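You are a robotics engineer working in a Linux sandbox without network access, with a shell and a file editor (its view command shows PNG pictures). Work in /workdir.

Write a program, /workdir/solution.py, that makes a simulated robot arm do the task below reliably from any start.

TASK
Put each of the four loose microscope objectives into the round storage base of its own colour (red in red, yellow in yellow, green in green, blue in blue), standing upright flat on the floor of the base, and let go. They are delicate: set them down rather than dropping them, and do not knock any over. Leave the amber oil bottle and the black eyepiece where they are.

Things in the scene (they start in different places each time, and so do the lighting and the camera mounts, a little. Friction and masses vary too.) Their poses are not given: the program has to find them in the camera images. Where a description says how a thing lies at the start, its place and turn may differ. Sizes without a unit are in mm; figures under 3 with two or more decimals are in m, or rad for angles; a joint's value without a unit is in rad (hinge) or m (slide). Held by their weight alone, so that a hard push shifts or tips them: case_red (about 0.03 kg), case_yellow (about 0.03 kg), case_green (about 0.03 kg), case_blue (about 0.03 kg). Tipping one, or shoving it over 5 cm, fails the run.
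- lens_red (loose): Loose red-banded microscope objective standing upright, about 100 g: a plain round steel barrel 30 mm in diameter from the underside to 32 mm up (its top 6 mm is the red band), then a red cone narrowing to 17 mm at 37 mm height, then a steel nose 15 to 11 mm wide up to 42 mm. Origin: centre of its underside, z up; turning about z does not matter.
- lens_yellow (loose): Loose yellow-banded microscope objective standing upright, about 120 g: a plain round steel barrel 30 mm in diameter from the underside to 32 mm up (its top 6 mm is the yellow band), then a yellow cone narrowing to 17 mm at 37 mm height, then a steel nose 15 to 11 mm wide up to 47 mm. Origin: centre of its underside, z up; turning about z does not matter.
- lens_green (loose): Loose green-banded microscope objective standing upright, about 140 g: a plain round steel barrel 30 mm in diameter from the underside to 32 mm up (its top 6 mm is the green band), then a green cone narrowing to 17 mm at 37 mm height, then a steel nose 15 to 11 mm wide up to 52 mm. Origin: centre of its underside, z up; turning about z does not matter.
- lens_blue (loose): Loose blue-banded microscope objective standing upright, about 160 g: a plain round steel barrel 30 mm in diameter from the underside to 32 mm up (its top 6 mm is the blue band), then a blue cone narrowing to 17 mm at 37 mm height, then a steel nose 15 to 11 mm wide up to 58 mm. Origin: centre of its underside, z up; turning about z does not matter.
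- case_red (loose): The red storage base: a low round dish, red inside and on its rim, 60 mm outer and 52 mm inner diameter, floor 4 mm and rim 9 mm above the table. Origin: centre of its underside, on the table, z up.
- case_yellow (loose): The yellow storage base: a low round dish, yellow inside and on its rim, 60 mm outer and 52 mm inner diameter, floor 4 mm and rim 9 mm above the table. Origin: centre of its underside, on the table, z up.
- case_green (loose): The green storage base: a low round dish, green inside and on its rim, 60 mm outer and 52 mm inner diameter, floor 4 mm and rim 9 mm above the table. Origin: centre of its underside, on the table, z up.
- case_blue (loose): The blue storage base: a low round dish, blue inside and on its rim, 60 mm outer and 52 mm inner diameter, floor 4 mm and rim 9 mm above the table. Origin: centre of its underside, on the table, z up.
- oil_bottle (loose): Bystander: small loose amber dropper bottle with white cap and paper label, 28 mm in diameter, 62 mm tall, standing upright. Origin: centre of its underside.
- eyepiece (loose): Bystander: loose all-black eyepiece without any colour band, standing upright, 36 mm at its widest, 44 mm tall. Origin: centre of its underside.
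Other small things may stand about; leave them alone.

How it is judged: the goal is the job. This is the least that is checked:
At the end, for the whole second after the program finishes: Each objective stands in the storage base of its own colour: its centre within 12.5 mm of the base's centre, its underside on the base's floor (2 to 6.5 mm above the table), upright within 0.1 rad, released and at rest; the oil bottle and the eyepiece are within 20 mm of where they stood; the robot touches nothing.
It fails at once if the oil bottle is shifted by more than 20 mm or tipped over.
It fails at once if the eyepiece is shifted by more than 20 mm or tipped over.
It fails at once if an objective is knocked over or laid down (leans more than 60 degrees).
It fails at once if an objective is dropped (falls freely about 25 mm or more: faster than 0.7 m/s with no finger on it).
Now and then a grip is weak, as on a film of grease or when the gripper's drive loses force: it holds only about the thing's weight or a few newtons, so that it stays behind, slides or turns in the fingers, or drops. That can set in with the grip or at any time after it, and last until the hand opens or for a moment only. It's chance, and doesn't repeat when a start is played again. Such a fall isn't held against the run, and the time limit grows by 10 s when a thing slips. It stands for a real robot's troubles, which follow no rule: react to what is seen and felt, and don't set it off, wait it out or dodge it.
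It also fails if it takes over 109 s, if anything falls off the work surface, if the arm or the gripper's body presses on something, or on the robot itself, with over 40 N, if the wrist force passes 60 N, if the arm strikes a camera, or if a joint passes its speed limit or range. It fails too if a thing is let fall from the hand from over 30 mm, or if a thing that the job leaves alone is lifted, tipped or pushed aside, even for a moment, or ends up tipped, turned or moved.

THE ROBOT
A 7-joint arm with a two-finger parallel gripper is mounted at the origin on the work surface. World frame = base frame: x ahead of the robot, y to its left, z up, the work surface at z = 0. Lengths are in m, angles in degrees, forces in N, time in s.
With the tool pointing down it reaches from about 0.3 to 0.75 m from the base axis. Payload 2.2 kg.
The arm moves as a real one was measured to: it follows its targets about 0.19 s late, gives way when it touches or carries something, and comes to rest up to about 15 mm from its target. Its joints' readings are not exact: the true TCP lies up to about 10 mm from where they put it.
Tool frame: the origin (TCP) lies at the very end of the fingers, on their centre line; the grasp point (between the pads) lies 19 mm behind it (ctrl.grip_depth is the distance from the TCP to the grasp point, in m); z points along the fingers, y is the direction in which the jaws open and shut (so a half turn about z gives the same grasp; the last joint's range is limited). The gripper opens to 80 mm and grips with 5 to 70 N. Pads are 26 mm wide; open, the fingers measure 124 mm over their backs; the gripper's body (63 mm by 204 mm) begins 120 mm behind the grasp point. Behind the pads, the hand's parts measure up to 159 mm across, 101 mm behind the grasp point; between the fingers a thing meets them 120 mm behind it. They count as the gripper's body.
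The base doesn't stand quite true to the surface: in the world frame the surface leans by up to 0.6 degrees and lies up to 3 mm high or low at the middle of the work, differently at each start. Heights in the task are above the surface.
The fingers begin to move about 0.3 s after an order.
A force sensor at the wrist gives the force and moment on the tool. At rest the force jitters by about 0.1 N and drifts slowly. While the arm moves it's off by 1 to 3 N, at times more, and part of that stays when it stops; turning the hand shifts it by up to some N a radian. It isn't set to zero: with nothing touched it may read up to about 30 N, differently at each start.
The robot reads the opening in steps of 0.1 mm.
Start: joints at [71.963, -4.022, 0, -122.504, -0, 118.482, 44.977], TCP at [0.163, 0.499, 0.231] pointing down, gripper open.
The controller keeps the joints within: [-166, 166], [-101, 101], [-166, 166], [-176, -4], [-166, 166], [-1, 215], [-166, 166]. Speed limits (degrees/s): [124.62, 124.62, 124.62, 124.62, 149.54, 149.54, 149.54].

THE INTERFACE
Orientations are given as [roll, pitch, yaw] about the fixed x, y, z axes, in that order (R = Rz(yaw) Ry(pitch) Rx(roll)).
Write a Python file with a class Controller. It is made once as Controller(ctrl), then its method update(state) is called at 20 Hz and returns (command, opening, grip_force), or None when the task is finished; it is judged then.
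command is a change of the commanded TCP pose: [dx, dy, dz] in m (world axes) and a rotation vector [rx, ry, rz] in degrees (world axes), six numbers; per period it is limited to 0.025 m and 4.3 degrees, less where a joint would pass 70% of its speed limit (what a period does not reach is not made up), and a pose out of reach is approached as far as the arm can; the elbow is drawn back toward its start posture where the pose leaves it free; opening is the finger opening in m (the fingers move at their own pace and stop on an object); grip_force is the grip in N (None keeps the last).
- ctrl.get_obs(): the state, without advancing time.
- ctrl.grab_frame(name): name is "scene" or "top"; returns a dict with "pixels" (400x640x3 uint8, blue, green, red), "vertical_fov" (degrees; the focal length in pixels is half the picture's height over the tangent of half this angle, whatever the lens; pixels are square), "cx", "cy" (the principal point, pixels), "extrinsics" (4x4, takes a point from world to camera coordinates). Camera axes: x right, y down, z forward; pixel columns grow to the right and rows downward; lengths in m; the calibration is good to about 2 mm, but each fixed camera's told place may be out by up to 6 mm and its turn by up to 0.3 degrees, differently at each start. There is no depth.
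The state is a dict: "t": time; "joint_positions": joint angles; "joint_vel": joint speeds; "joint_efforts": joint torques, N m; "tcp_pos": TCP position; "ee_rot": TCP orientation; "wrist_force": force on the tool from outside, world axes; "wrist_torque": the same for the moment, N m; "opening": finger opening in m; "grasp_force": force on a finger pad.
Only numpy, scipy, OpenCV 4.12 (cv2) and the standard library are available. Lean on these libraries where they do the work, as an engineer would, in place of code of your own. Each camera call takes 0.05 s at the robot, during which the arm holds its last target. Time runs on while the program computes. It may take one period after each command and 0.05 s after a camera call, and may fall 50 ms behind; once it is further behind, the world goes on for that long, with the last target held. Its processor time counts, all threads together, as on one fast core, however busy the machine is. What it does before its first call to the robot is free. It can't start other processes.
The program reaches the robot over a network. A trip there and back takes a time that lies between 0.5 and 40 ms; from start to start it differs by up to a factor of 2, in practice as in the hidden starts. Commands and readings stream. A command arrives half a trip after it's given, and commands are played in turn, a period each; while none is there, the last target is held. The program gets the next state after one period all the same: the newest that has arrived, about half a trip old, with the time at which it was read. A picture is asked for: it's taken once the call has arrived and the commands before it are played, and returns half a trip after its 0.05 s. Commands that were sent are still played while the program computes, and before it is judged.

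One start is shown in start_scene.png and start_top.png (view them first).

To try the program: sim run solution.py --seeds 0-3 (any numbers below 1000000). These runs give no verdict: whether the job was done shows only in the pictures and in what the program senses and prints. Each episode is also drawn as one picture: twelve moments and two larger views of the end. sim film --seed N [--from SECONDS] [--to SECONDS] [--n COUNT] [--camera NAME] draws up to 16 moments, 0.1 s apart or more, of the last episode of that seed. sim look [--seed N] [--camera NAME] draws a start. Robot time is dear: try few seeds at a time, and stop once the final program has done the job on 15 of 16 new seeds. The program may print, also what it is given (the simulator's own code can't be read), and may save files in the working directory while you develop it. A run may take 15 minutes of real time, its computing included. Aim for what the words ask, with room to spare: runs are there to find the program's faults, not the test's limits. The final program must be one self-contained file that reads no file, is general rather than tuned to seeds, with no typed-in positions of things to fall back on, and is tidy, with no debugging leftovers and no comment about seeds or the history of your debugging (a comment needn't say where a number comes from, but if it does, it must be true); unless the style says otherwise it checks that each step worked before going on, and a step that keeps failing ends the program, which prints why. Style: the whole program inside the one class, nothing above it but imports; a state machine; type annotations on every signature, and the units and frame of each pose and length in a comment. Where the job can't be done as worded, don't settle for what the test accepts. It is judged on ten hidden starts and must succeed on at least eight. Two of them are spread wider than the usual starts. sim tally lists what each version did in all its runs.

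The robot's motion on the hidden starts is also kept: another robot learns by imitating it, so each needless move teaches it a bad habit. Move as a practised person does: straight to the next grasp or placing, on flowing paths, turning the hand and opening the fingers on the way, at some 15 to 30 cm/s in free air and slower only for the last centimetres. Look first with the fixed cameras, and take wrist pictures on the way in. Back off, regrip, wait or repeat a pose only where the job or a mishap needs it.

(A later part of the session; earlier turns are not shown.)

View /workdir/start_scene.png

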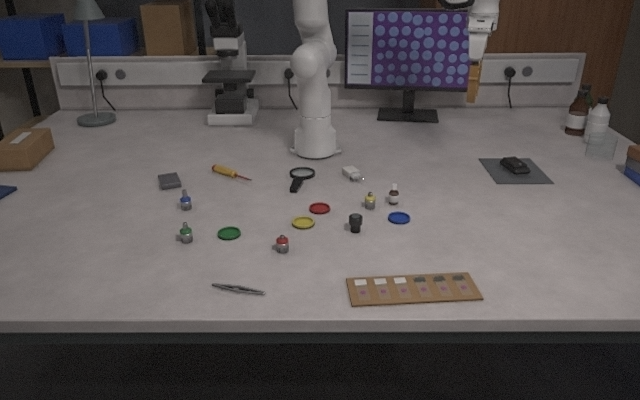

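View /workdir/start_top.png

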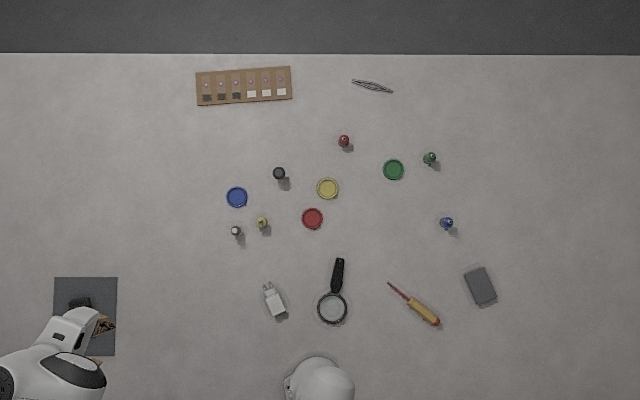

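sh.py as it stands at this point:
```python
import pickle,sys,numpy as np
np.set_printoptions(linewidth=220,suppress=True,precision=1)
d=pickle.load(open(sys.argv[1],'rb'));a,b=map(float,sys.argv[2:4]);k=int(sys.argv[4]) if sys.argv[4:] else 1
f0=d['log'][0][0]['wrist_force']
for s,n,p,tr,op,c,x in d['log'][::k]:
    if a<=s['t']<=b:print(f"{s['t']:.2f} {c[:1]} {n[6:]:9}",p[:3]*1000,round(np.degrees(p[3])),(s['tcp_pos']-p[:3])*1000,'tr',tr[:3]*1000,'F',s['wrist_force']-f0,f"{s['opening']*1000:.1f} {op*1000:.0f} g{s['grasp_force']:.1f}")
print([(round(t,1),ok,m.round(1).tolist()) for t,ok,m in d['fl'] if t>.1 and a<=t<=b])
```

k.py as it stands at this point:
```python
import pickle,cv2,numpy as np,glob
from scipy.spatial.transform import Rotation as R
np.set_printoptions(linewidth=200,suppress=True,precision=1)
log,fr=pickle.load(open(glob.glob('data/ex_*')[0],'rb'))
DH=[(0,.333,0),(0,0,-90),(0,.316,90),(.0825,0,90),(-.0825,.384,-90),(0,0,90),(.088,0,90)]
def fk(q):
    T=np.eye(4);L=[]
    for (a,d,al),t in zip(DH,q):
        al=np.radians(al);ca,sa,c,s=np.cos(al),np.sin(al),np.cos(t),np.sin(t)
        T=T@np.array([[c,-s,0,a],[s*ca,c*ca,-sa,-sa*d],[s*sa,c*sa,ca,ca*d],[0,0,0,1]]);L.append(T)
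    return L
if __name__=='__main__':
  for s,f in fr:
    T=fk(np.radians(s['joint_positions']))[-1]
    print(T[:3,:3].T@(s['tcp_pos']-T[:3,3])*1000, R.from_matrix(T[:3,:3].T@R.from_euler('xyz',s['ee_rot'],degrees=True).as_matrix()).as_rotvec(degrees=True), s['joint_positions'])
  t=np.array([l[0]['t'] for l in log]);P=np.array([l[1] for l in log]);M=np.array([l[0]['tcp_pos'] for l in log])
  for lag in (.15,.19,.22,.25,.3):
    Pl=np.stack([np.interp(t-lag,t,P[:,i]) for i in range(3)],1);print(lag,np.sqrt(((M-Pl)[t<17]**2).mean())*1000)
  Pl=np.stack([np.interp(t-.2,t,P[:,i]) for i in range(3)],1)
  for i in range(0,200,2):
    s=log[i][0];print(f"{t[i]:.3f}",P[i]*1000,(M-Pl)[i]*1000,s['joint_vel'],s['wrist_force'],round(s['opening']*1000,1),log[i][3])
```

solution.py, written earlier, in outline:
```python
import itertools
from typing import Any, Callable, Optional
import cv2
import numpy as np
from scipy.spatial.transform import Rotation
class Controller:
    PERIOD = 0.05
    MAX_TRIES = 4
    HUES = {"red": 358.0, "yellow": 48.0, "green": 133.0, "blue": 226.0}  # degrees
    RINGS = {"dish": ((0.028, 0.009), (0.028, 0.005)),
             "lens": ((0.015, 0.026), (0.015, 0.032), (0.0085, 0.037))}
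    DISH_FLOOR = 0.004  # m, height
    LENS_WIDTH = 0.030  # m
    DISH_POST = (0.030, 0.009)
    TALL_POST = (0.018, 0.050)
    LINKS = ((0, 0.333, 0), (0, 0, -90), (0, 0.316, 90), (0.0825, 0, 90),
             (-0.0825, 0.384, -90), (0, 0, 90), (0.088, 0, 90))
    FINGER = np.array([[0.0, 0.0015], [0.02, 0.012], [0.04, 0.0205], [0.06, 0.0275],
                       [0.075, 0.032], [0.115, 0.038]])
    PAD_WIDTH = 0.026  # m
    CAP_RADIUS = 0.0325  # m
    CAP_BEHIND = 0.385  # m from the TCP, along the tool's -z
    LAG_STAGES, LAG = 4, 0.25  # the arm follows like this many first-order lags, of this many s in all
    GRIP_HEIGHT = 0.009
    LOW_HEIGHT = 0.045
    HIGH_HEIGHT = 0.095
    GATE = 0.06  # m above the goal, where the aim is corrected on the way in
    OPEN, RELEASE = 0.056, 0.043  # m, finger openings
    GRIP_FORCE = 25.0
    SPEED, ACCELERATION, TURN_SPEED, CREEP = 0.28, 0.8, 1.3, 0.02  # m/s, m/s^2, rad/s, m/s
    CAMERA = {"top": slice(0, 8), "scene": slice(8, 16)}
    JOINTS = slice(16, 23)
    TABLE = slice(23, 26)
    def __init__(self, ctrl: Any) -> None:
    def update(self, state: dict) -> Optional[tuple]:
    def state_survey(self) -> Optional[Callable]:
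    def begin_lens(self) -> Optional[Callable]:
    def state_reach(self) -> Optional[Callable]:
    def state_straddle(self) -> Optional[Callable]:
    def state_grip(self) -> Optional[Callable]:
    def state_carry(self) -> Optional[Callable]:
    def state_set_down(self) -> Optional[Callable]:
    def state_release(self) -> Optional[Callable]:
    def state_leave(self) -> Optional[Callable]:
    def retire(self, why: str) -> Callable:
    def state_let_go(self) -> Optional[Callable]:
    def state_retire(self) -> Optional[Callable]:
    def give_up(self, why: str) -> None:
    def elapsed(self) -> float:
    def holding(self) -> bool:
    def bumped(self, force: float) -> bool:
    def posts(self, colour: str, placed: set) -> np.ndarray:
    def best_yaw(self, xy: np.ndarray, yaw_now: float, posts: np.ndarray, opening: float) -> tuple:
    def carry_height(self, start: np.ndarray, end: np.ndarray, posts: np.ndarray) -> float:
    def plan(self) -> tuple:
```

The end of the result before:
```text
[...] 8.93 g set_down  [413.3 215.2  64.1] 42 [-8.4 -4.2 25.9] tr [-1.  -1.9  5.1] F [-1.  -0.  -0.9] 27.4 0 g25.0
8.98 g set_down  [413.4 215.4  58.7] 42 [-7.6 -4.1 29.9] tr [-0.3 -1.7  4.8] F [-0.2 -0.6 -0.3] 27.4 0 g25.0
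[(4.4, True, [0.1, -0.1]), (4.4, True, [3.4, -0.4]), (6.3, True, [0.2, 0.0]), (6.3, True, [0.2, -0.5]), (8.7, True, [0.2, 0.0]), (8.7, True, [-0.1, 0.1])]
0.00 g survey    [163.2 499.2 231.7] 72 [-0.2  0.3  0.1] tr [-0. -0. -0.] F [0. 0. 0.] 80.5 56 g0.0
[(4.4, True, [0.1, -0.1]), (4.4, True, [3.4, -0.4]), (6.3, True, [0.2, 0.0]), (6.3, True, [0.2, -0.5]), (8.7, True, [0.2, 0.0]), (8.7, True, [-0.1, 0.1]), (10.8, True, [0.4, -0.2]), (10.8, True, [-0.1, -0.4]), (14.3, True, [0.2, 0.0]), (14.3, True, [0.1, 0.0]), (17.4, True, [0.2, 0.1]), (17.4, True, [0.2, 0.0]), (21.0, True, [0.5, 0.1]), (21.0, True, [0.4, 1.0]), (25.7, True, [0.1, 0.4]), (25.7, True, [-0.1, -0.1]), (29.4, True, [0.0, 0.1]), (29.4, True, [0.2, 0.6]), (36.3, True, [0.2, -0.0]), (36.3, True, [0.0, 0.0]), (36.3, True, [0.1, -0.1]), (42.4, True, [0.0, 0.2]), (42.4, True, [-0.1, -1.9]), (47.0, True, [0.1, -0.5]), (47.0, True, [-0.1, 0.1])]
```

```bash
cd /workdir; python3 sh.py runs/26279_5317.pkl 9.2 11.3;  python3 sh.py runs/26279_5317.pkl 29 31.3; sim film --seed 0 --from 29.6 --to 32.6 --n 16
```

```text
9.23 g set_down  [413.4 215.4  33.1] 42 [-2.8 -3.4 35. ] tr [ 2.1 -0.2  3.2] F [-0.1  0.2 -1.8] 27.4 0 g25.0
9.28 g set_down  [413.4 215.4  29. ] 42 [-2.2 -3.4 33.2] tr [2.3 0.2 3. ] F [ 0.5 -0.5 -1.5] 27.4 0 g25.0
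9.33 g set_down  [413.4 215.4  25.5] 42 [-1.7 -3.4 30.7] tr [2.5 0.6 2.7] F [ 1.2 -0.3 -2.3] 27.4 0 g25.0
9.38 g set_down  [413.4 215.4  22.6] 42 [-1.6 -3.5 27.5] tr [2.7 1.  2.5] F [ 0.2 -0.6 -1.1] 27.4 0 g25.0
9.43 g set_down  [413.4 215.4  19.4] 42 [-1.6 -3.5 24.7] tr [2.9 1.5 2.3] F [ 0.3  0.7 -0.8] 27.4 0 g25.0
9.48 g set_down  [413.4 215.4  17.1] 42 [-1.9 -3.4 21.4] tr [3.1 1.9 2.1] F [-0.1 -0.3 -1.1] 27.4 0 g25.0
9.53 g set_down  [413.4 215.4  15.7] 42 [-2.4 -3.4 17.6] tr [3.4 2.3 2. ] F [ 0.8 -0.  -2.6] 27.4 0 g25.0
9.58 g set_down  [413.4 215.4  14.7] 42 [-2.9 -3.3 14. ] tr [3.8 2.7 1.9] F [ 0.7 -0.1 -1.9] 27.4 0 g25.0
9.63 g set_down  [413.4 215.4  13.7] 42 [-3.4 -3.2 11. ] tr [4.2 3.1 1.9] F [ 1.4 -0.8 -1.6] 27.4 0 g25.0
9.68 g set_down  [413.4 215.4  12.7] 42 [-3.7 -2.9  8.7] tr [4.7 3.5 1.8] F [ 0.6 -0.6 -1.6] 27.4 0 g25.0
9.73 g set_down  [413.4 215.4  11.7] 42 [-3.9 -2.6  7. ] tr [5.2 3.8 1.8] F [ 0.2 -0.4 -2.3] 27.4 0 g25.0
9.78 g set_down  [413.4 215.4  10.7] 42 [-3.3 -2.   6.4] tr [5.6 4.1 1.8] F [-1.  -0.8  4.6] 27.4 0 g25.0
9.83 g set_down  [413.4 215.4   9.7] 42 [-2.3 -1.4  7.4] tr [5.9 4.2 1.5] F [ 0.5  0.1 -1. ] 27.4 0 g25.0
9.88 g set_down  [413.4 215.4   8.7] 42 [-1.5 -0.8  8. ] tr [6.  4.3 1.2] F [ 0.1 -0.3 -1.3] 27.4 0 g25.0
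9.93 g set_down  [413.4 215.4   7.7] 42 [-1.  -0.3  8.2] tr [6.2 4.4 0.8] F [-0.1  0.2 -1.5] 27.4 0 g25.0
9.98 g set_down  [413.4 215.4   6.7] 42 [-0.6 -0.   8.1] tr [6.2 4.4 0.4] F [-0.5  0.3 -1.7] 27.4 0 g25.0
10.03 g set_down  [413.4 215.4   5.7] 42 [-0.4  0.3  7.9] tr [ 6.3  4.3 -0. ] F [-2.5 -1.   7.1] 27.4 0 g25.0
10.08 g set_down  [413.4 215.4   4.7] 42 [0.1 0.4 9. ] tr [ 6.3  4.3 -0.5] F [-0.3  0.   1.4] 27.4 0 g25.0
10.13 g set_down  [413.4 215.4   3.7] 42 [0.7 0.7 9.9] tr [ 6.2  4.2 -1.2] F [-0.6 -0.3  3.1] 27.4 0 g25.0
10.18 g set_down  [413.4 215.4  13.6] 42 [1.1 0.9 0. ] tr [ 6.2  4.2 -1.2] F [-1.3 -0.2  4.7] 27.4 43 g25.0
10.23 g release   [413.4 215.4  13.6] 42 [1.5 1.1 0. ] tr [ 6.2  4.2 -1.2] F [-2.  -0.6  5.6] 27.4 43 g25.0
10.28 g release   [413.4 215.4  13.6] 42 [ 1.8  1.1 -0.1] tr [ 6.2  4.2 -1.2] F [-1.9 -1.2  6.6] 27.4 43 g25.0
10.33 g release   [413.4 215.4  13.6] 42 [2.1 1.3 0.1] tr [ 6.2  4.2 -1.2] F [-0.6 -0.8  2.6] 27.4 43 g25.0
10.38 g release   [413.4 215.4  13.6] 42 [2.3 1.4 0.2] tr [ 6.2  4.2 -1.2] F [ 0.1 -0.1 -0.5] 27.4 43 g25.0
10.43 g release   [413.4 215.4  13.6] 42 [2.3 1.4 0.2] tr [ 6.2  4.2 -1.2] F [-0.  -0.1  0.3] 27.4 43 g25.0
10.48 g release   [413.4 215.4  13.6] 42 [2.3 1.4 0.2] tr [ 6.2  4.2 -1.2] F [-0.1 -0.1  0.5] 27.4 43 g25.0
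10.53 g release   [413.4 215.4  13.6] 42 [2.3 1.4 0.2] tr [ 6.2  4.2 -1.2] F [-0.3 -0.3  0.6] 28.2 43 g7.0
10.58 g release   [413.4 215.4  13.6] 42 [2.4 1.4 0.2] tr [ 6.2  4.2 -1.2] F [ 0.2 -0.1  0.1] 31.5 43 g0.0
10.63 r release   [413.4 215.4  14.5] 42 [ 2.4  1.3 -0.8] tr [ 5.5  3.9 -1.2] F [ 0.5 -0.4  0.2] 35.8 56 g0.0
10.83 r reach     [413.4 215.4  17.2] 42 [ 2.8  1.1 -3.3] tr [ 5.2  3.8 -1.3] F [ 0.2 -0.2  0.1] 42.9 56 g0.0
10.88 r reach     [413.4 215.4  21.4] 42 [ 2.8  1.1 -7.5] tr [ 4.8  3.6 -1.3] F [ 0.2 -0.1  0.3] 43.0 56 g0.0
10.93 r reach     [413.4 215.4  26.8] 42 [  2.8   1.1 -13. ] tr [ 4.5  3.5 -1.3] F [ 0.3 -0.1  0.1] 43.0 56 g0.0
10.98 r reach     [413.4 215.4  33.2] 42 [  2.9   1.1 -19.3] tr [ 4.1  3.4 -1.2] F [ 0.2 -0.2  0.1] 43.0 56 g0.0
11.03 r reach     [413.4 215.4  40.4] 42 [  3.2   1.3 -26.2] tr [ 3.7  3.2 -1.1] F [ 0.2 -0.6  0.1] 43.0 56 g0.0
11.08 r reach     [413.4 215.4  48. ] 42 [  4.    1.7 -33.3] tr [ 3.2  3.  -0.9] F [-0.  -0.6 -1. ] 43.0 56 g0.0
11.13 r reach     [413.5 215.4  55.8] 42 [  5.3   2.4 -39.8] tr [ 2.5  2.7 -0.7] F [-0.3 -0.6 -0.4] 43.8 56 g0.0
11.18 r reach     [414.4 214.5  63.5] 42 [  5.5   3.7 -45.3] tr [ 1.7  2.3 -0.5] F [-0.6  0.4 -1.8] 47.1 56 g0.0
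11.23 r reach     [416.8 212.5  71. ] 42 [  4.    6.  -49.1] tr [ 0.8  1.9 -0.2] F [-0.4  0.9 -0.8] 51.5 56 g0.0
11.28 r reach     [420.4 209.3  77.9] 42 [  1.   9. -51.] tr [-0.1  1.6  0.1] F [-0.8 -0.1 -0.8] 54.4 56 g0.0
[(10.8, True, [0.4, -0.2]), (10.8, True, [-0.1, -0.4])]
29.03 b grip      [ 570.7 -236.9    8.4] 17 [ 3.4 -1.  -0.8] tr [ 7.  -0.2  0.7] F [ 0.4 -0.   0.2] 47.5 0 g0.0
29.08 b grip      [ 570.7 -236.9    8.4] 17 [ 3.7 -0.9 -0.7] tr [ 6.5 -0.1  0.8] F [ 0.3 -0.2  0.2] 42.8 0 g0.0
29.13 b grip      [ 570.7 -236.9    8.4] 17 [ 3.8 -0.8 -0.7] tr [ 6.1 -0.   0.9] F [ 0.5 -0.3  0.2] 37.8 0 g0.0
29.18 b grip      [ 570.7 -236.9    8.4] 17 [ 3.9 -0.7 -0.7] tr [5.6 0.1 1. ] F [ 0.2 -0.5 -0.1] 32.9 0 g0.0
29.23 b grip      [ 570.7 -236.9    8.4] 17 [ 4.1 -0.7 -0.6] tr [5.1 0.1 1.1] F [ 0.3 -1.3 -0.1] 27.9 0 g10.9
29.28 b grip      [ 570.7 -236.9    9.3] 17 [ 4.1 -0.7 -1.6] tr [4.  0.3 1.2] F [-0.1 -0.6  0.7] 27.4 0 g25.0
29.48 b carry     [ 570.7 -236.9   12. ] 17 [ 4.1 -0.7 -4.3] tr [3.5 0.4 1.3] F [ 0.2 -0.4  0.8] 27.4 0 g25.0
29.53 b carry     [ 570.7 -236.9   16.2] 17 [ 4.1 -0.7 -8.5] tr [3.  0.5 1.4] F [ 0.1 -0.3  0.7] 27.4 0 g25.0
29.58 b carry     [ 570.7 -236.9   21.7] 17 [  4.1  -0.7 -14. ] tr [2.5 0.6 1.5] F [ 0.1 -0.4  0.6] 27.4 0 g25.0
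29.63 b carry     [ 570.7 -236.9   28.2] 17 [  4.1  -0.7 -20.5] tr [2.  0.7 1.6] F [ 0.3 -0.6 -1.1] 27.4 0 g25.0
29.68 b carry     [ 570.7 -236.9   35.5] 17 [  4.3  -0.7 -27.6] tr [1.4 0.8 1.8] F [ 0.1 -0.3 -2.1] 27.4 0 g25.0
29.73 b carry     [ 570.7 -236.9   43.3] 17 [  4.6  -0.8 -34.7] tr [0.9 0.8 2. ] F [-0.  -0.1 -2.5] 27.4 0 g25.0
29.78 b carry     [ 570.7 -236.9   51.4] 17 [  5.4  -1.  -41.1] tr [0.2 1.  2.3] F [-0.2  1.2 -1.8] 27.4 0 g25.0
29.83 b carry     [ 570.6 -236.5   59.5] 17 [  7.1  -1.8 -46.1] tr [-0.7  1.2  2.5] F [ 0.7  0.7 -2.7] 27.4 0 g25.0
29.88 b carry     [ 570.2 -235.4   67.3] 17 [  9.   -3.5 -49.5] tr [-1.8  1.4  2.7] F [ 1.2 -0.4 -3.1] 27.4 0 g25.0
29.93 b carry     [ 569.5 -233.4   74.8] 17 [ 10.6  -5.6 -51. ] tr [-2.9  1.7  3. ] F [ 0.9  0.6 -2.7] 27.4 0 g25.0
29.98 b carry     [ 568.6 -230.6   81.5] 17 [ 11.8  -8.2 -50.6] tr [-4.1  1.9  3.2] F [ 1.4  0.7 -3.3] 27.4 0 g25.0
30.03 b carry     [ 567.4 -227.    87.2] 17 [ 12.9 -11.3 -48.2] tr [-5.1  2.1  3.4] F [ 0.5 -1.5 -2.5] 27.3 0 g14.9
30.08 b carry     [ 565.9 -222.7   91.8] 17 [ 13.9 -14.8 -43.9] tr [-6.   2.3  3.6] F [ 0.6 -0.5 -1.3] 27.5 0 g11.9
30.13 b carry     [ 564.2 -217.7   94.9] 17 [ 15.1 -18.7 -37.8] tr [-6.7  2.5  3.8] F [-1.  -0.6  0.2] 27.4 0 g11.6
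30.18 b carry     [ 564.2 -217.7   94.9] 17 [ 14.3 -17.  -28.7] tr [-7.3  2.6  4. ] F [ 1.1 -1.9  0.7] 25.9 56 g25.0
30.23 b let_go    [ 564.2 -217.7   94.9] 17 [ 13.3 -14.8 -20.3] tr [-7.9  2.8  4.1] F [ 1.2 -0.9 -1.9] 25.9 56 g25.0
30.28 b let_go    [ 564.2 -217.7   94.9] 17 [ 12.  -11.9 -12.9] tr [-8.7  3.   4.1] F [ 2.1 -0.6 -0.5] 25.9 56 g25.0
30.33 b let_go    [ 564.2 -217.7   94.9] 17 [10.4 -8.5 -7. ] tr [-9.6  3.2  4. ] F [ 0.4 -0.4 -0.2] 25.9 56 g25.0
30.38 b let_go    [ 564.2 -217.7   94.9] 17 [ 8.8 -5.2 -2.7] tr [-10.4   3.3   3.8] F [ 1.4  0.8 -0.9] 25.9 56 g25.0
30.43 b let_go    [ 564.2 -217.7   94.9] 17 [ 7.1 -2.6 -0.1] tr [-11.1   3.3   3.4] F [ 0.6 -1.3 -1. ] 25.9 56 g25.0
30.48 b let_go    [ 564.2 -217.7   94.9] 17 [ 5.3 -0.7  1. ] tr [-11.7   3.2   3.1] F [ 0.3  0.3 -0.5] 25.9 56 g25.0
30.53 b let_go    [ 564.2 -217.7   94.9] 17 [3.5 0.5 1. ] tr [-12.1   3.    2.8] F [ 0.4 -0.5 -0.4] 26.8 56 g14.2
30.58 b let_go    [ 564.2 -217.7   94.9] 17 [1.7 1.2 0.3] tr [-12.3   2.8   2.7] F [ 0.6 -0.8 -0.5] 30.1 56 g0.1
30.63 b let_go    [ 564.2 -217.7   94.9] 17 [ 0.3  1.2 -0.6] tr [-12.3   2.6   2.7] F [-0.6 -0.7 -0.6] 34.4 56 g0.0
30.68 b let_go    [ 564.2 -217.7   94.9] 17 [-0.6  1.2 -1.2] tr [-12.3   2.5   2.9] F [ 0.  -0.2  0.3] 39.2 56 g0.0
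30.73 b let_go    [ 564.2 -217.7   94.9] 17 [-1.2  1.1 -1.6] tr [-12.1   2.3   3.1] F [-0.2  0.1  0.2] 44.0 56 g0.0
30.78 b let_go    [ 564.2 -217.7   94.9] 17 [-1.5  0.8 -1.8] tr [-11.9   2.2   3.3] F [0.2 0.5 0. ] 49.0 56 g0.0
30.83 b let_go    [ 564.2 -217.7   94.9] 17 [-1.8  0.6 -1.9] tr [-11.7   2.1   3.5] F [ 0.7 -0.   0.3] 53.4 56 g0.0
30.88 b let_go    [ 564.2 -217.7   94.9] 17 [-1.9  0.4 -1.9] tr [-11.5   2.1   3.7] F [ 0.4 -0.2  0.3] 55.0 56 g0.0
30.93 b let_go    [ 564.2 -217.7   94.9] 17 [-2.1  0.2 -1.9] tr [-11.2   2.1   4. ] F [ 0.3 -0.3  0.5] 55.7 56 g0.0
30.98 b let_go    [ 564.2 -217.7   94.9] 17 [-2.2  0.1 -1.9] tr [-10.9   2.1   4.2] F [ 0.3 -0.3  0.4] 55.9 56 g0.0
31.03 b let_go    [ 564.2 -217.7   94.9] 17 [-2.4 -0.1 -1.9] tr [-10.6   2.1   4.5] F [ 0.3 -0.3  0.1] 55.9 56 g0.0
31.08 b let_go    [ 564.2 -217.7   95.9] 17 [-2.5 -0.1 -2.9] tr [-10.3   2.1   4.7] F [ 0.4 -0.5  0.2] 55.9 56 g0.0
31.13 b retire    [ 564.2 -217.7   98.7] 17 [-2.6 -0.1 -5.7] tr [-10.    2.1   4.9] F [ 0.4 -0.4  0.2] 55.9 56 g0.0
31.18 b retire    [ 564.2 -217.7  103. ] 17 [ -2.8  -0.2 -10. ] tr [-9.6  2.1  5.2] F [ 0.4 -0.3  0.2] 55.9 56 g0.0
31.23 b retire    [ 564.2 -217.7  108.8] 17 [ -2.9  -0.2 -15.6] tr [-9.3  2.1  5.4] F [ 0.8 -0.  -0.1] 55.9 56 g0.0
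31.28 b retire    [ 564.2 -217.7  115.8] 17 [ -3.   -0.1 -22.3] tr [-8.9  2.1  5.6] F [ 0.5  0.4 -0.6] 55.9 56 g0.0
[(29.4, True, [0.0, 0.1]), (29.4, True, [0.2, 0.6])]
picture: /workdir/pics/part_0_0.png
```

```bash
cd /workdir; cat > id.py <<'E'
import pickle,glob,numpy as np
from scipy.spatial.transform import Rotation as R
from solution import Controller
np.set_printoptions(linewidth=220,suppress=True,precision=3)
c=Controller(None)
D=[]
for p in sorted(glob.glob('runs/*.pkl'))[:2]:
    log=pickle.load(open(p,'rb'))['log']
    t=np.array([l[0]['t'] for l in log]);P=np.array([l[2][:3]+l[3][:3] for l in log])
    Rc=R.concatenate([R.from_rotvec(l[3][3:])*c.attitude(l[2]) for l in log])
    # command i is given just before the next state
    tc=np.r_[t[1:]-.05,t[-1]]
    q=np.radians([l[0]['joint_positions'] for l in log]);v=np.radians([l[0]['joint_vel'] for l in log]);a=np.gradient(v,t,axis=0)
    J=[]
    for l in log:
        o,ax=c.joint_axes(l[0]['joint_positions']);J.append(np.vstack([np.cross(ax,l[0]['tcp_pos']-o).T,ax.T*.3]))
    D.append((log,t,tc,P,Rc,q,v,a,np.array(J)))
for delay in (.05,.1,.15,.2):
  A=[];B=[]
  for log,t,tc,P,Rc,q,v,a,J in D:
    for i in range(5,len(t)-1):
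        if log[i][1] in('state_release','state_survey') or np.diff(t[i-5:i+2]).max()>.06:continue
        k=np.interp(t[i]-delay,tc,np.arange(len(t)));j=int(k);f=k-j
        pc=P[j]*(1-f)+P[j+1]*f;rc=R.from_rotvec((Rc[j+1]*Rc[j].inv()).as_rotvec()*f)*Rc[j]
        e=np.r_[pc-log[i][0]['tcp_pos'],.3*(rc*c.hand(log[i][0]).inv()).as_rotvec()]
        mv=np.abs(v[i])>.012
        # project out the stuck joints
        Js=J[i][:,~mv];N=np.eye(6)-Js@np.linalg.pinv(Js) if Js.size else np.eye(6)
        A.append(N@np.hstack([J[i]*v[i],J[i]*np.sign(v[i])*mv,J[i]*a[i],J[i]*mv]));B.append(N@e)
  A=np.vstack(A);B=np.concatenate(B);x=np.linalg.lstsq(A,B,rcond=None)[0]
  print(delay,np.std(B-A@x)*1000,'\n tau',x[:7],'\n dead deg',np.degrees(x[7:14]),'\n acc',x[14:21]*10,'\n off',np.degrees(x[21:]))
log,t,tc,P,Rc,q,v,a,J=D[0]
np.set_printoptions(precision=1)
for i in range(50,200,3):print(round(t[i],2),log[i][1],np.degrees(v[i]),np.degrees(q[i,2]))
E
python3 id.py
```

```text
0.05 2.583063128913677 
 tau [0.202 0.25  0.198 0.259 0.16  0.274 0.201] 
 dead deg [-0.025  0.386 -0.052  0.17   1.105  0.74   0.985] 
 acc [0.193 0.246 0.105 0.233 0.016 0.189 0.12 ] 
 off [-0.003 -0.534  0.057 -0.59   0.242 -0.027  0.086]
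0.1 2.2439487313005944 
 tau [0.154 0.21  0.146 0.216 0.123 0.231 0.155] 
 dead deg [ 0.007  0.355 -0.012  0.169  1.066  0.757  0.973] 
 acc [ 0.124  0.177  0.055  0.157 -0.012  0.123  0.052] 
 off [ 0.006 -0.522  0.059 -0.498  0.247 -0.091  0.095]
0.15 2.0281308642944955 
 tau [0.105 0.168 0.094 0.171 0.083 0.184 0.107] 
 dead deg [0.026 0.323 0.015 0.17  1.031 0.778 0.961] 
 acc [ 0.071  0.113  0.021  0.089 -0.037  0.063 -0.004] 
 off [ 0.003 -0.51   0.071 -0.428  0.249 -0.143  0.106]
0.2 1.9040141593541555 
 tau [0.056 0.123 0.043 0.123 0.04  0.134 0.058] 
 dead deg [0.037 0.288 0.032 0.173 0.998 0.802 0.949] 
 acc [ 0.036  0.059  0.004  0.035 -0.058  0.013 -0.043] 
 off [-0.007 -0.502  0.089 -0.38   0.247 -0.183  0.118]
2.86 state_reach [-17.5  19.9   0.1  17.2   8.6   1.1 -19.4] -18.970003416678352
3.01 state_reach [-15.3  17.8   0.6  16.2   6.7  -0.1 -14.9] -18.95808292238599
3.16 state_reach [-14.2  14.4   4.3  13.6   4.    0.   -9.8] -18.538087239292203
3.31 state_reach [-11.4  10.3   6.5   9.5   2.3  -0.1  -5.1] -17.705387118060216
3.61 state_straddle [-2.5  3.7  3.6  1.2  1.8  3.3 -0.5] -16.097532168851973
3.76 state_straddle [-6.9  7.3  7.   0.   3.6  9.6 -3.2] -15.24409551006889
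3.91 state_straddle [-9.2 12.6  7.9  0.1  3.9 13.2 -4.4] -14.113930511910551
4.06 state_straddle [-8.2 13.9  7.8  0.1  2.6 13.8 -2.6] -12.93121026948449
4.21 state_straddle [-6.7 12.3  7.1 -0.1  1.2 11.7 -0.9] -11.80942533697137
4.36 state_straddle [-5.5  8.5  6.1 -0.1 -0.1  8.2  0.1] -10.82645278691296
4.51 state_grip [-4.3  3.   4.5  0.   0.1  3.4 -0. ] -10.04191839636002
4.66 state_grip [-3.5 -0.2  3.3  0.7 -0.   0.3  0.1] -9.458288906190129
4.81 state_grip [-3.1 -0.1  2.9  0.9 -0.1  0.1  0.1] -8.989540784355428
4.96 state_grip [-2.4 -0.1  2.4  0.   0.   0.7 -0. ] -8.580974993422096
5.26 state_carry [-0.8 -0.1  1.   0.1 -0.7  0.1  0. ] -8.031749105537203
5.41 state_carry [-0.3 -0.1  0.3 -0.3 -3.2  0.2  0.1] -7.954729062255661
5.56 state_carry [-0.4 -4.4  0.1  0.  -5.3  0.2  2.1] -7.92472477032337
5.71 state_carry [  0.  -10.2   1.2   1.1  -5.6  -8.2   6.3] -7.861730763034402
5.86 state_carry [  0.   -5.3   6.4  11.2  -4.1 -15.6  10.5] -7.312833800313654
6.01 state_carry [  2.6   3.9   8.3  19.7  -2.9 -14.9  13.5] -6.100674584501022
6.16 state_carry [  6.7  15.7   6.5  30.6  -2.1 -14.6  14.9] -5.0055277563825005
6.31 state_carry [  7.1  24.2   4.9  37.5  -1.6 -13.6  13.8] -4.155099533470956
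6.46 state_carry [  5.6  25.7   3.3  36.9  -1.5 -12.   11. ] -3.5327395683687093
6.76 state_set_down [ 0.1 11.9  0.4 11.3 -0.5 -0.3  1.4] -2.9810187004643955
6.91 state_set_down [-0.1  5.3 -0.   6.1 -1.4 -2.9  1.6] -2.9809513651777126
7.06 state_set_down [-0.2  5.4 -0.   4.4 -1.2 -0.8  1.6] -2.9803720395802036
7.21 state_set_down [-0.4  6.2  0.   3.8 -1.   0.1  1.1] -2.981938017183917
7.36 state_set_down [-0.3  5.2  0.1  3.  -0.8 -0.1  0.9] -2.980109934880735
7.51 state_set_down [-0.1  1.9  0.1  1.5 -0.4 -0.1  0.4] -2.9803635567665627
7.66 state_set_down [-0.1  0.2  0.   0.1 -0.4 -0.1  0.1] -2.973362968845431
7.81 state_release [-0.6  0.1  0.7  0.6 -0.4  0.1  0.2] -2.893468254105454
7.96 state_release [-0.3  0.1  0.8  0.2 -0.6  0.2  0.4] -2.7720282624327703
8.11 state_release [-0.6  0.1  0.8 -0.  -0.5 -0.   0.4] -2.648010441091306
8.41 state_reach [-0.2 -0.   0.4  0.   0.  -0.1 -0. ] -2.4937107101699723
8.56 state_reach [-0.4 -0.1  0.7  2.8 -0.2 -0.5  0.1] -2.406033737452903
8.71 state_reach [ -0.4  -7.4   0.7   3.7  -0.3 -11.    0.2] -2.309688521549171
8.86 state_reach [ -0.1 -14.7   1.1   2.7  -0.5 -17.    1.5] -2.2166632537616398
9.01 state_reach [  0.5 -15.8   5.9   0.3  -1.5 -15.4   7. ] -1.6845290355404205
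9.16 state_reach [ 8.5 -9.3  4.7  0.  -1.8 -8.7 13.2] -0.8602499203699082
9.31 state_reach [13.2 -0.7  3.5 -0.  -2.2 -0.8 16.4] -0.24368183083808767
9.46 state_reach [12.4 -0.1  2.1  0.1 -2.  -0.7 14.5] 0.17347324019203306
9.76 state_straddle [ 0.4  2.8  0.3 -0.  -0.5  0.1  1.3] 0.3620955354868766
9.91 state_straddle [-0.6  3.1 -0.6 -0.  -0.7  0.  -0.1] 0.3329587245505042
10.06 state_straddle [-0.4  7.3 -0.7  0.  -0.6  5.6 -0.1] 0.20882338816011395
10.21 state_straddle [-0.  11.6 -0.4 -0.1 -0.7 13.4  0. ] 0.10082930678447163
10.36 state_straddle [-0.  12.2  0.  -0.1 -0.5 14.3  0.4] 0.08320056231215293
10.51 state_straddle [ 0.1 10.   0.2 -0.  -0.1 11.7 -0. ] 0.08414520861770898
10.66 state_straddle [ 0.   6.3  0.  -0.3  0.1  7.4 -0.1] 0.08208279092709082
10.81 state_grip [-0.1  1.5 -0.1  0.  -0.   2.1 -0.1] 0.08267354138999287
10.96 state_grip [ 0.2 -0.1  0.1 -0.2 -0.1  0.8 -0. ] 0.08351124715524982
```

```bash
cd /workdir; cat > arm.py <<'E'
import pickle,glob,numpy as np
from scipy.spatial.transform import Rotation as R
from scipy.optimize import least_squares
from k import fk
np.set_printoptions(linewidth=220,suppress=True,precision=3)
Q0=np.radians([71.963,-4.022,0,-122.504,0,118.482,44.977])
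RT=R.from_euler('z',-45,degrees=True).as_matrix()
def kin(q):
    L=np.array(fk(q));p=L[-1,:3,3]+.3123*L[-1,:3,2]
    return p,L[-1,:3,:3]@RT,np.vstack([np.cross(L[:,:3,2],p-L[:,:3,3]).T,L[:,:3,2].T])
def ik(q,p,r,k):
    q=q.copy()
    for it in range(3):
        a,b,J=kin(q);Ji=np.linalg.pinv(J)
        q+=Ji@np.r_[p-a,R.from_matrix(r@b.T).as_rotvec()]
        if it==0:q+=(np.eye(7)-Ji@J)@(Q0-q)*k
    return q
def plant(par,qd,t,q0):
    tau,dead,m=par[:7],par[7:14],par[14:21];delay,f=par[21:23]
    dt=.005;T=np.arange(t[0],t[-1],dt);u=np.stack([np.interp(T-delay,t,qd[:,j]) for j in range(7)],1)
    q=q0.copy();v=0*q;w=q0.copy();out=np.empty_like(u)
    for i in range(len(T)):
        w+=(u[i]-w)*dt/f
        g=m*v+dt*(w-q);v=np.sign(g)*np.maximum(np.abs(g)-dt*dead,0)/(m+dt*tau);q=q+v*dt;out[i]=q
    return np.stack([np.interp(t,T,out[:,j]) for j in range(7)],1)
if __name__=='__main__':
    from solution import Controller
    log=pickle.load(open('runs/26279_5317.pkl','rb'))['log'][:520]
    t=np.array([l[0]['t'] for l in log]);q=np.radians([l[0]['joint_positions'] for l in log])
    tc=np.r_[t[1:]-.05,t[-1]]
    TT=np.unique(np.r_[t,tc].round(4))
    for k in (.01,.02,.03,.05):
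        qd=[q[0]]
        for l in log:qd.append(ik(qd[-1],l[2][:3]+l[3][:3],(R.from_rotvec(l[3][3:])*Controller.attitude(l[2])).as_matrix(),k))
        qd=np.array(qd[1:]);print(k,np.degrees(np.std(qd[:-6]-q[6:],0)))
        if k==.02:Q=qd
    U=Q[np.maximum(np.searchsorted(tc,TT+1e-3)-1,0)];idx=np.searchsorted(TT,t-1e-3)
    p0=np.r_[[.12]*7,[.008]*7,[.005]*7,.06,.06]
    r=least_squares(lambda p:(plant(p,U,TT,q[0])[idx]-q).ravel(),p0,bounds=(np.r_[[1e-4]*22,.006],1),x_scale=p0,max_nfev=15,loss='soft_l1',f_scale=.003)
    print(r.x[:7],np.degrees(r.x[7:14]),r.x[14:],np.degrees(r.fun.reshape(-1,7).std(0)));np.save('par.npy',r.x)
E
python3 arm.py
```

```text
0.01 [7.743 1.901 7.77  1.325 6.461 1.447 4.181]
0.02 [8.575 1.803 8.423 1.313 5.962 1.359 3.909]
0.03 [9.468 1.769 9.239 1.307 5.792 1.321 3.823]
0.05 [10.576  1.733 10.318  1.298  5.669  1.285  3.763]
[0.005 0.259 0.61  0.3   0.178 0.348 0.001] [0.635 2.08  0.006 1.2   9.71  0.378 7.806] [0.182 0.016 0.    0.032 0.052 0.026 0.005 0.01  0.02 ] [13.241  1.091  9.033  0.526  3.28   1.051  2.659]
```

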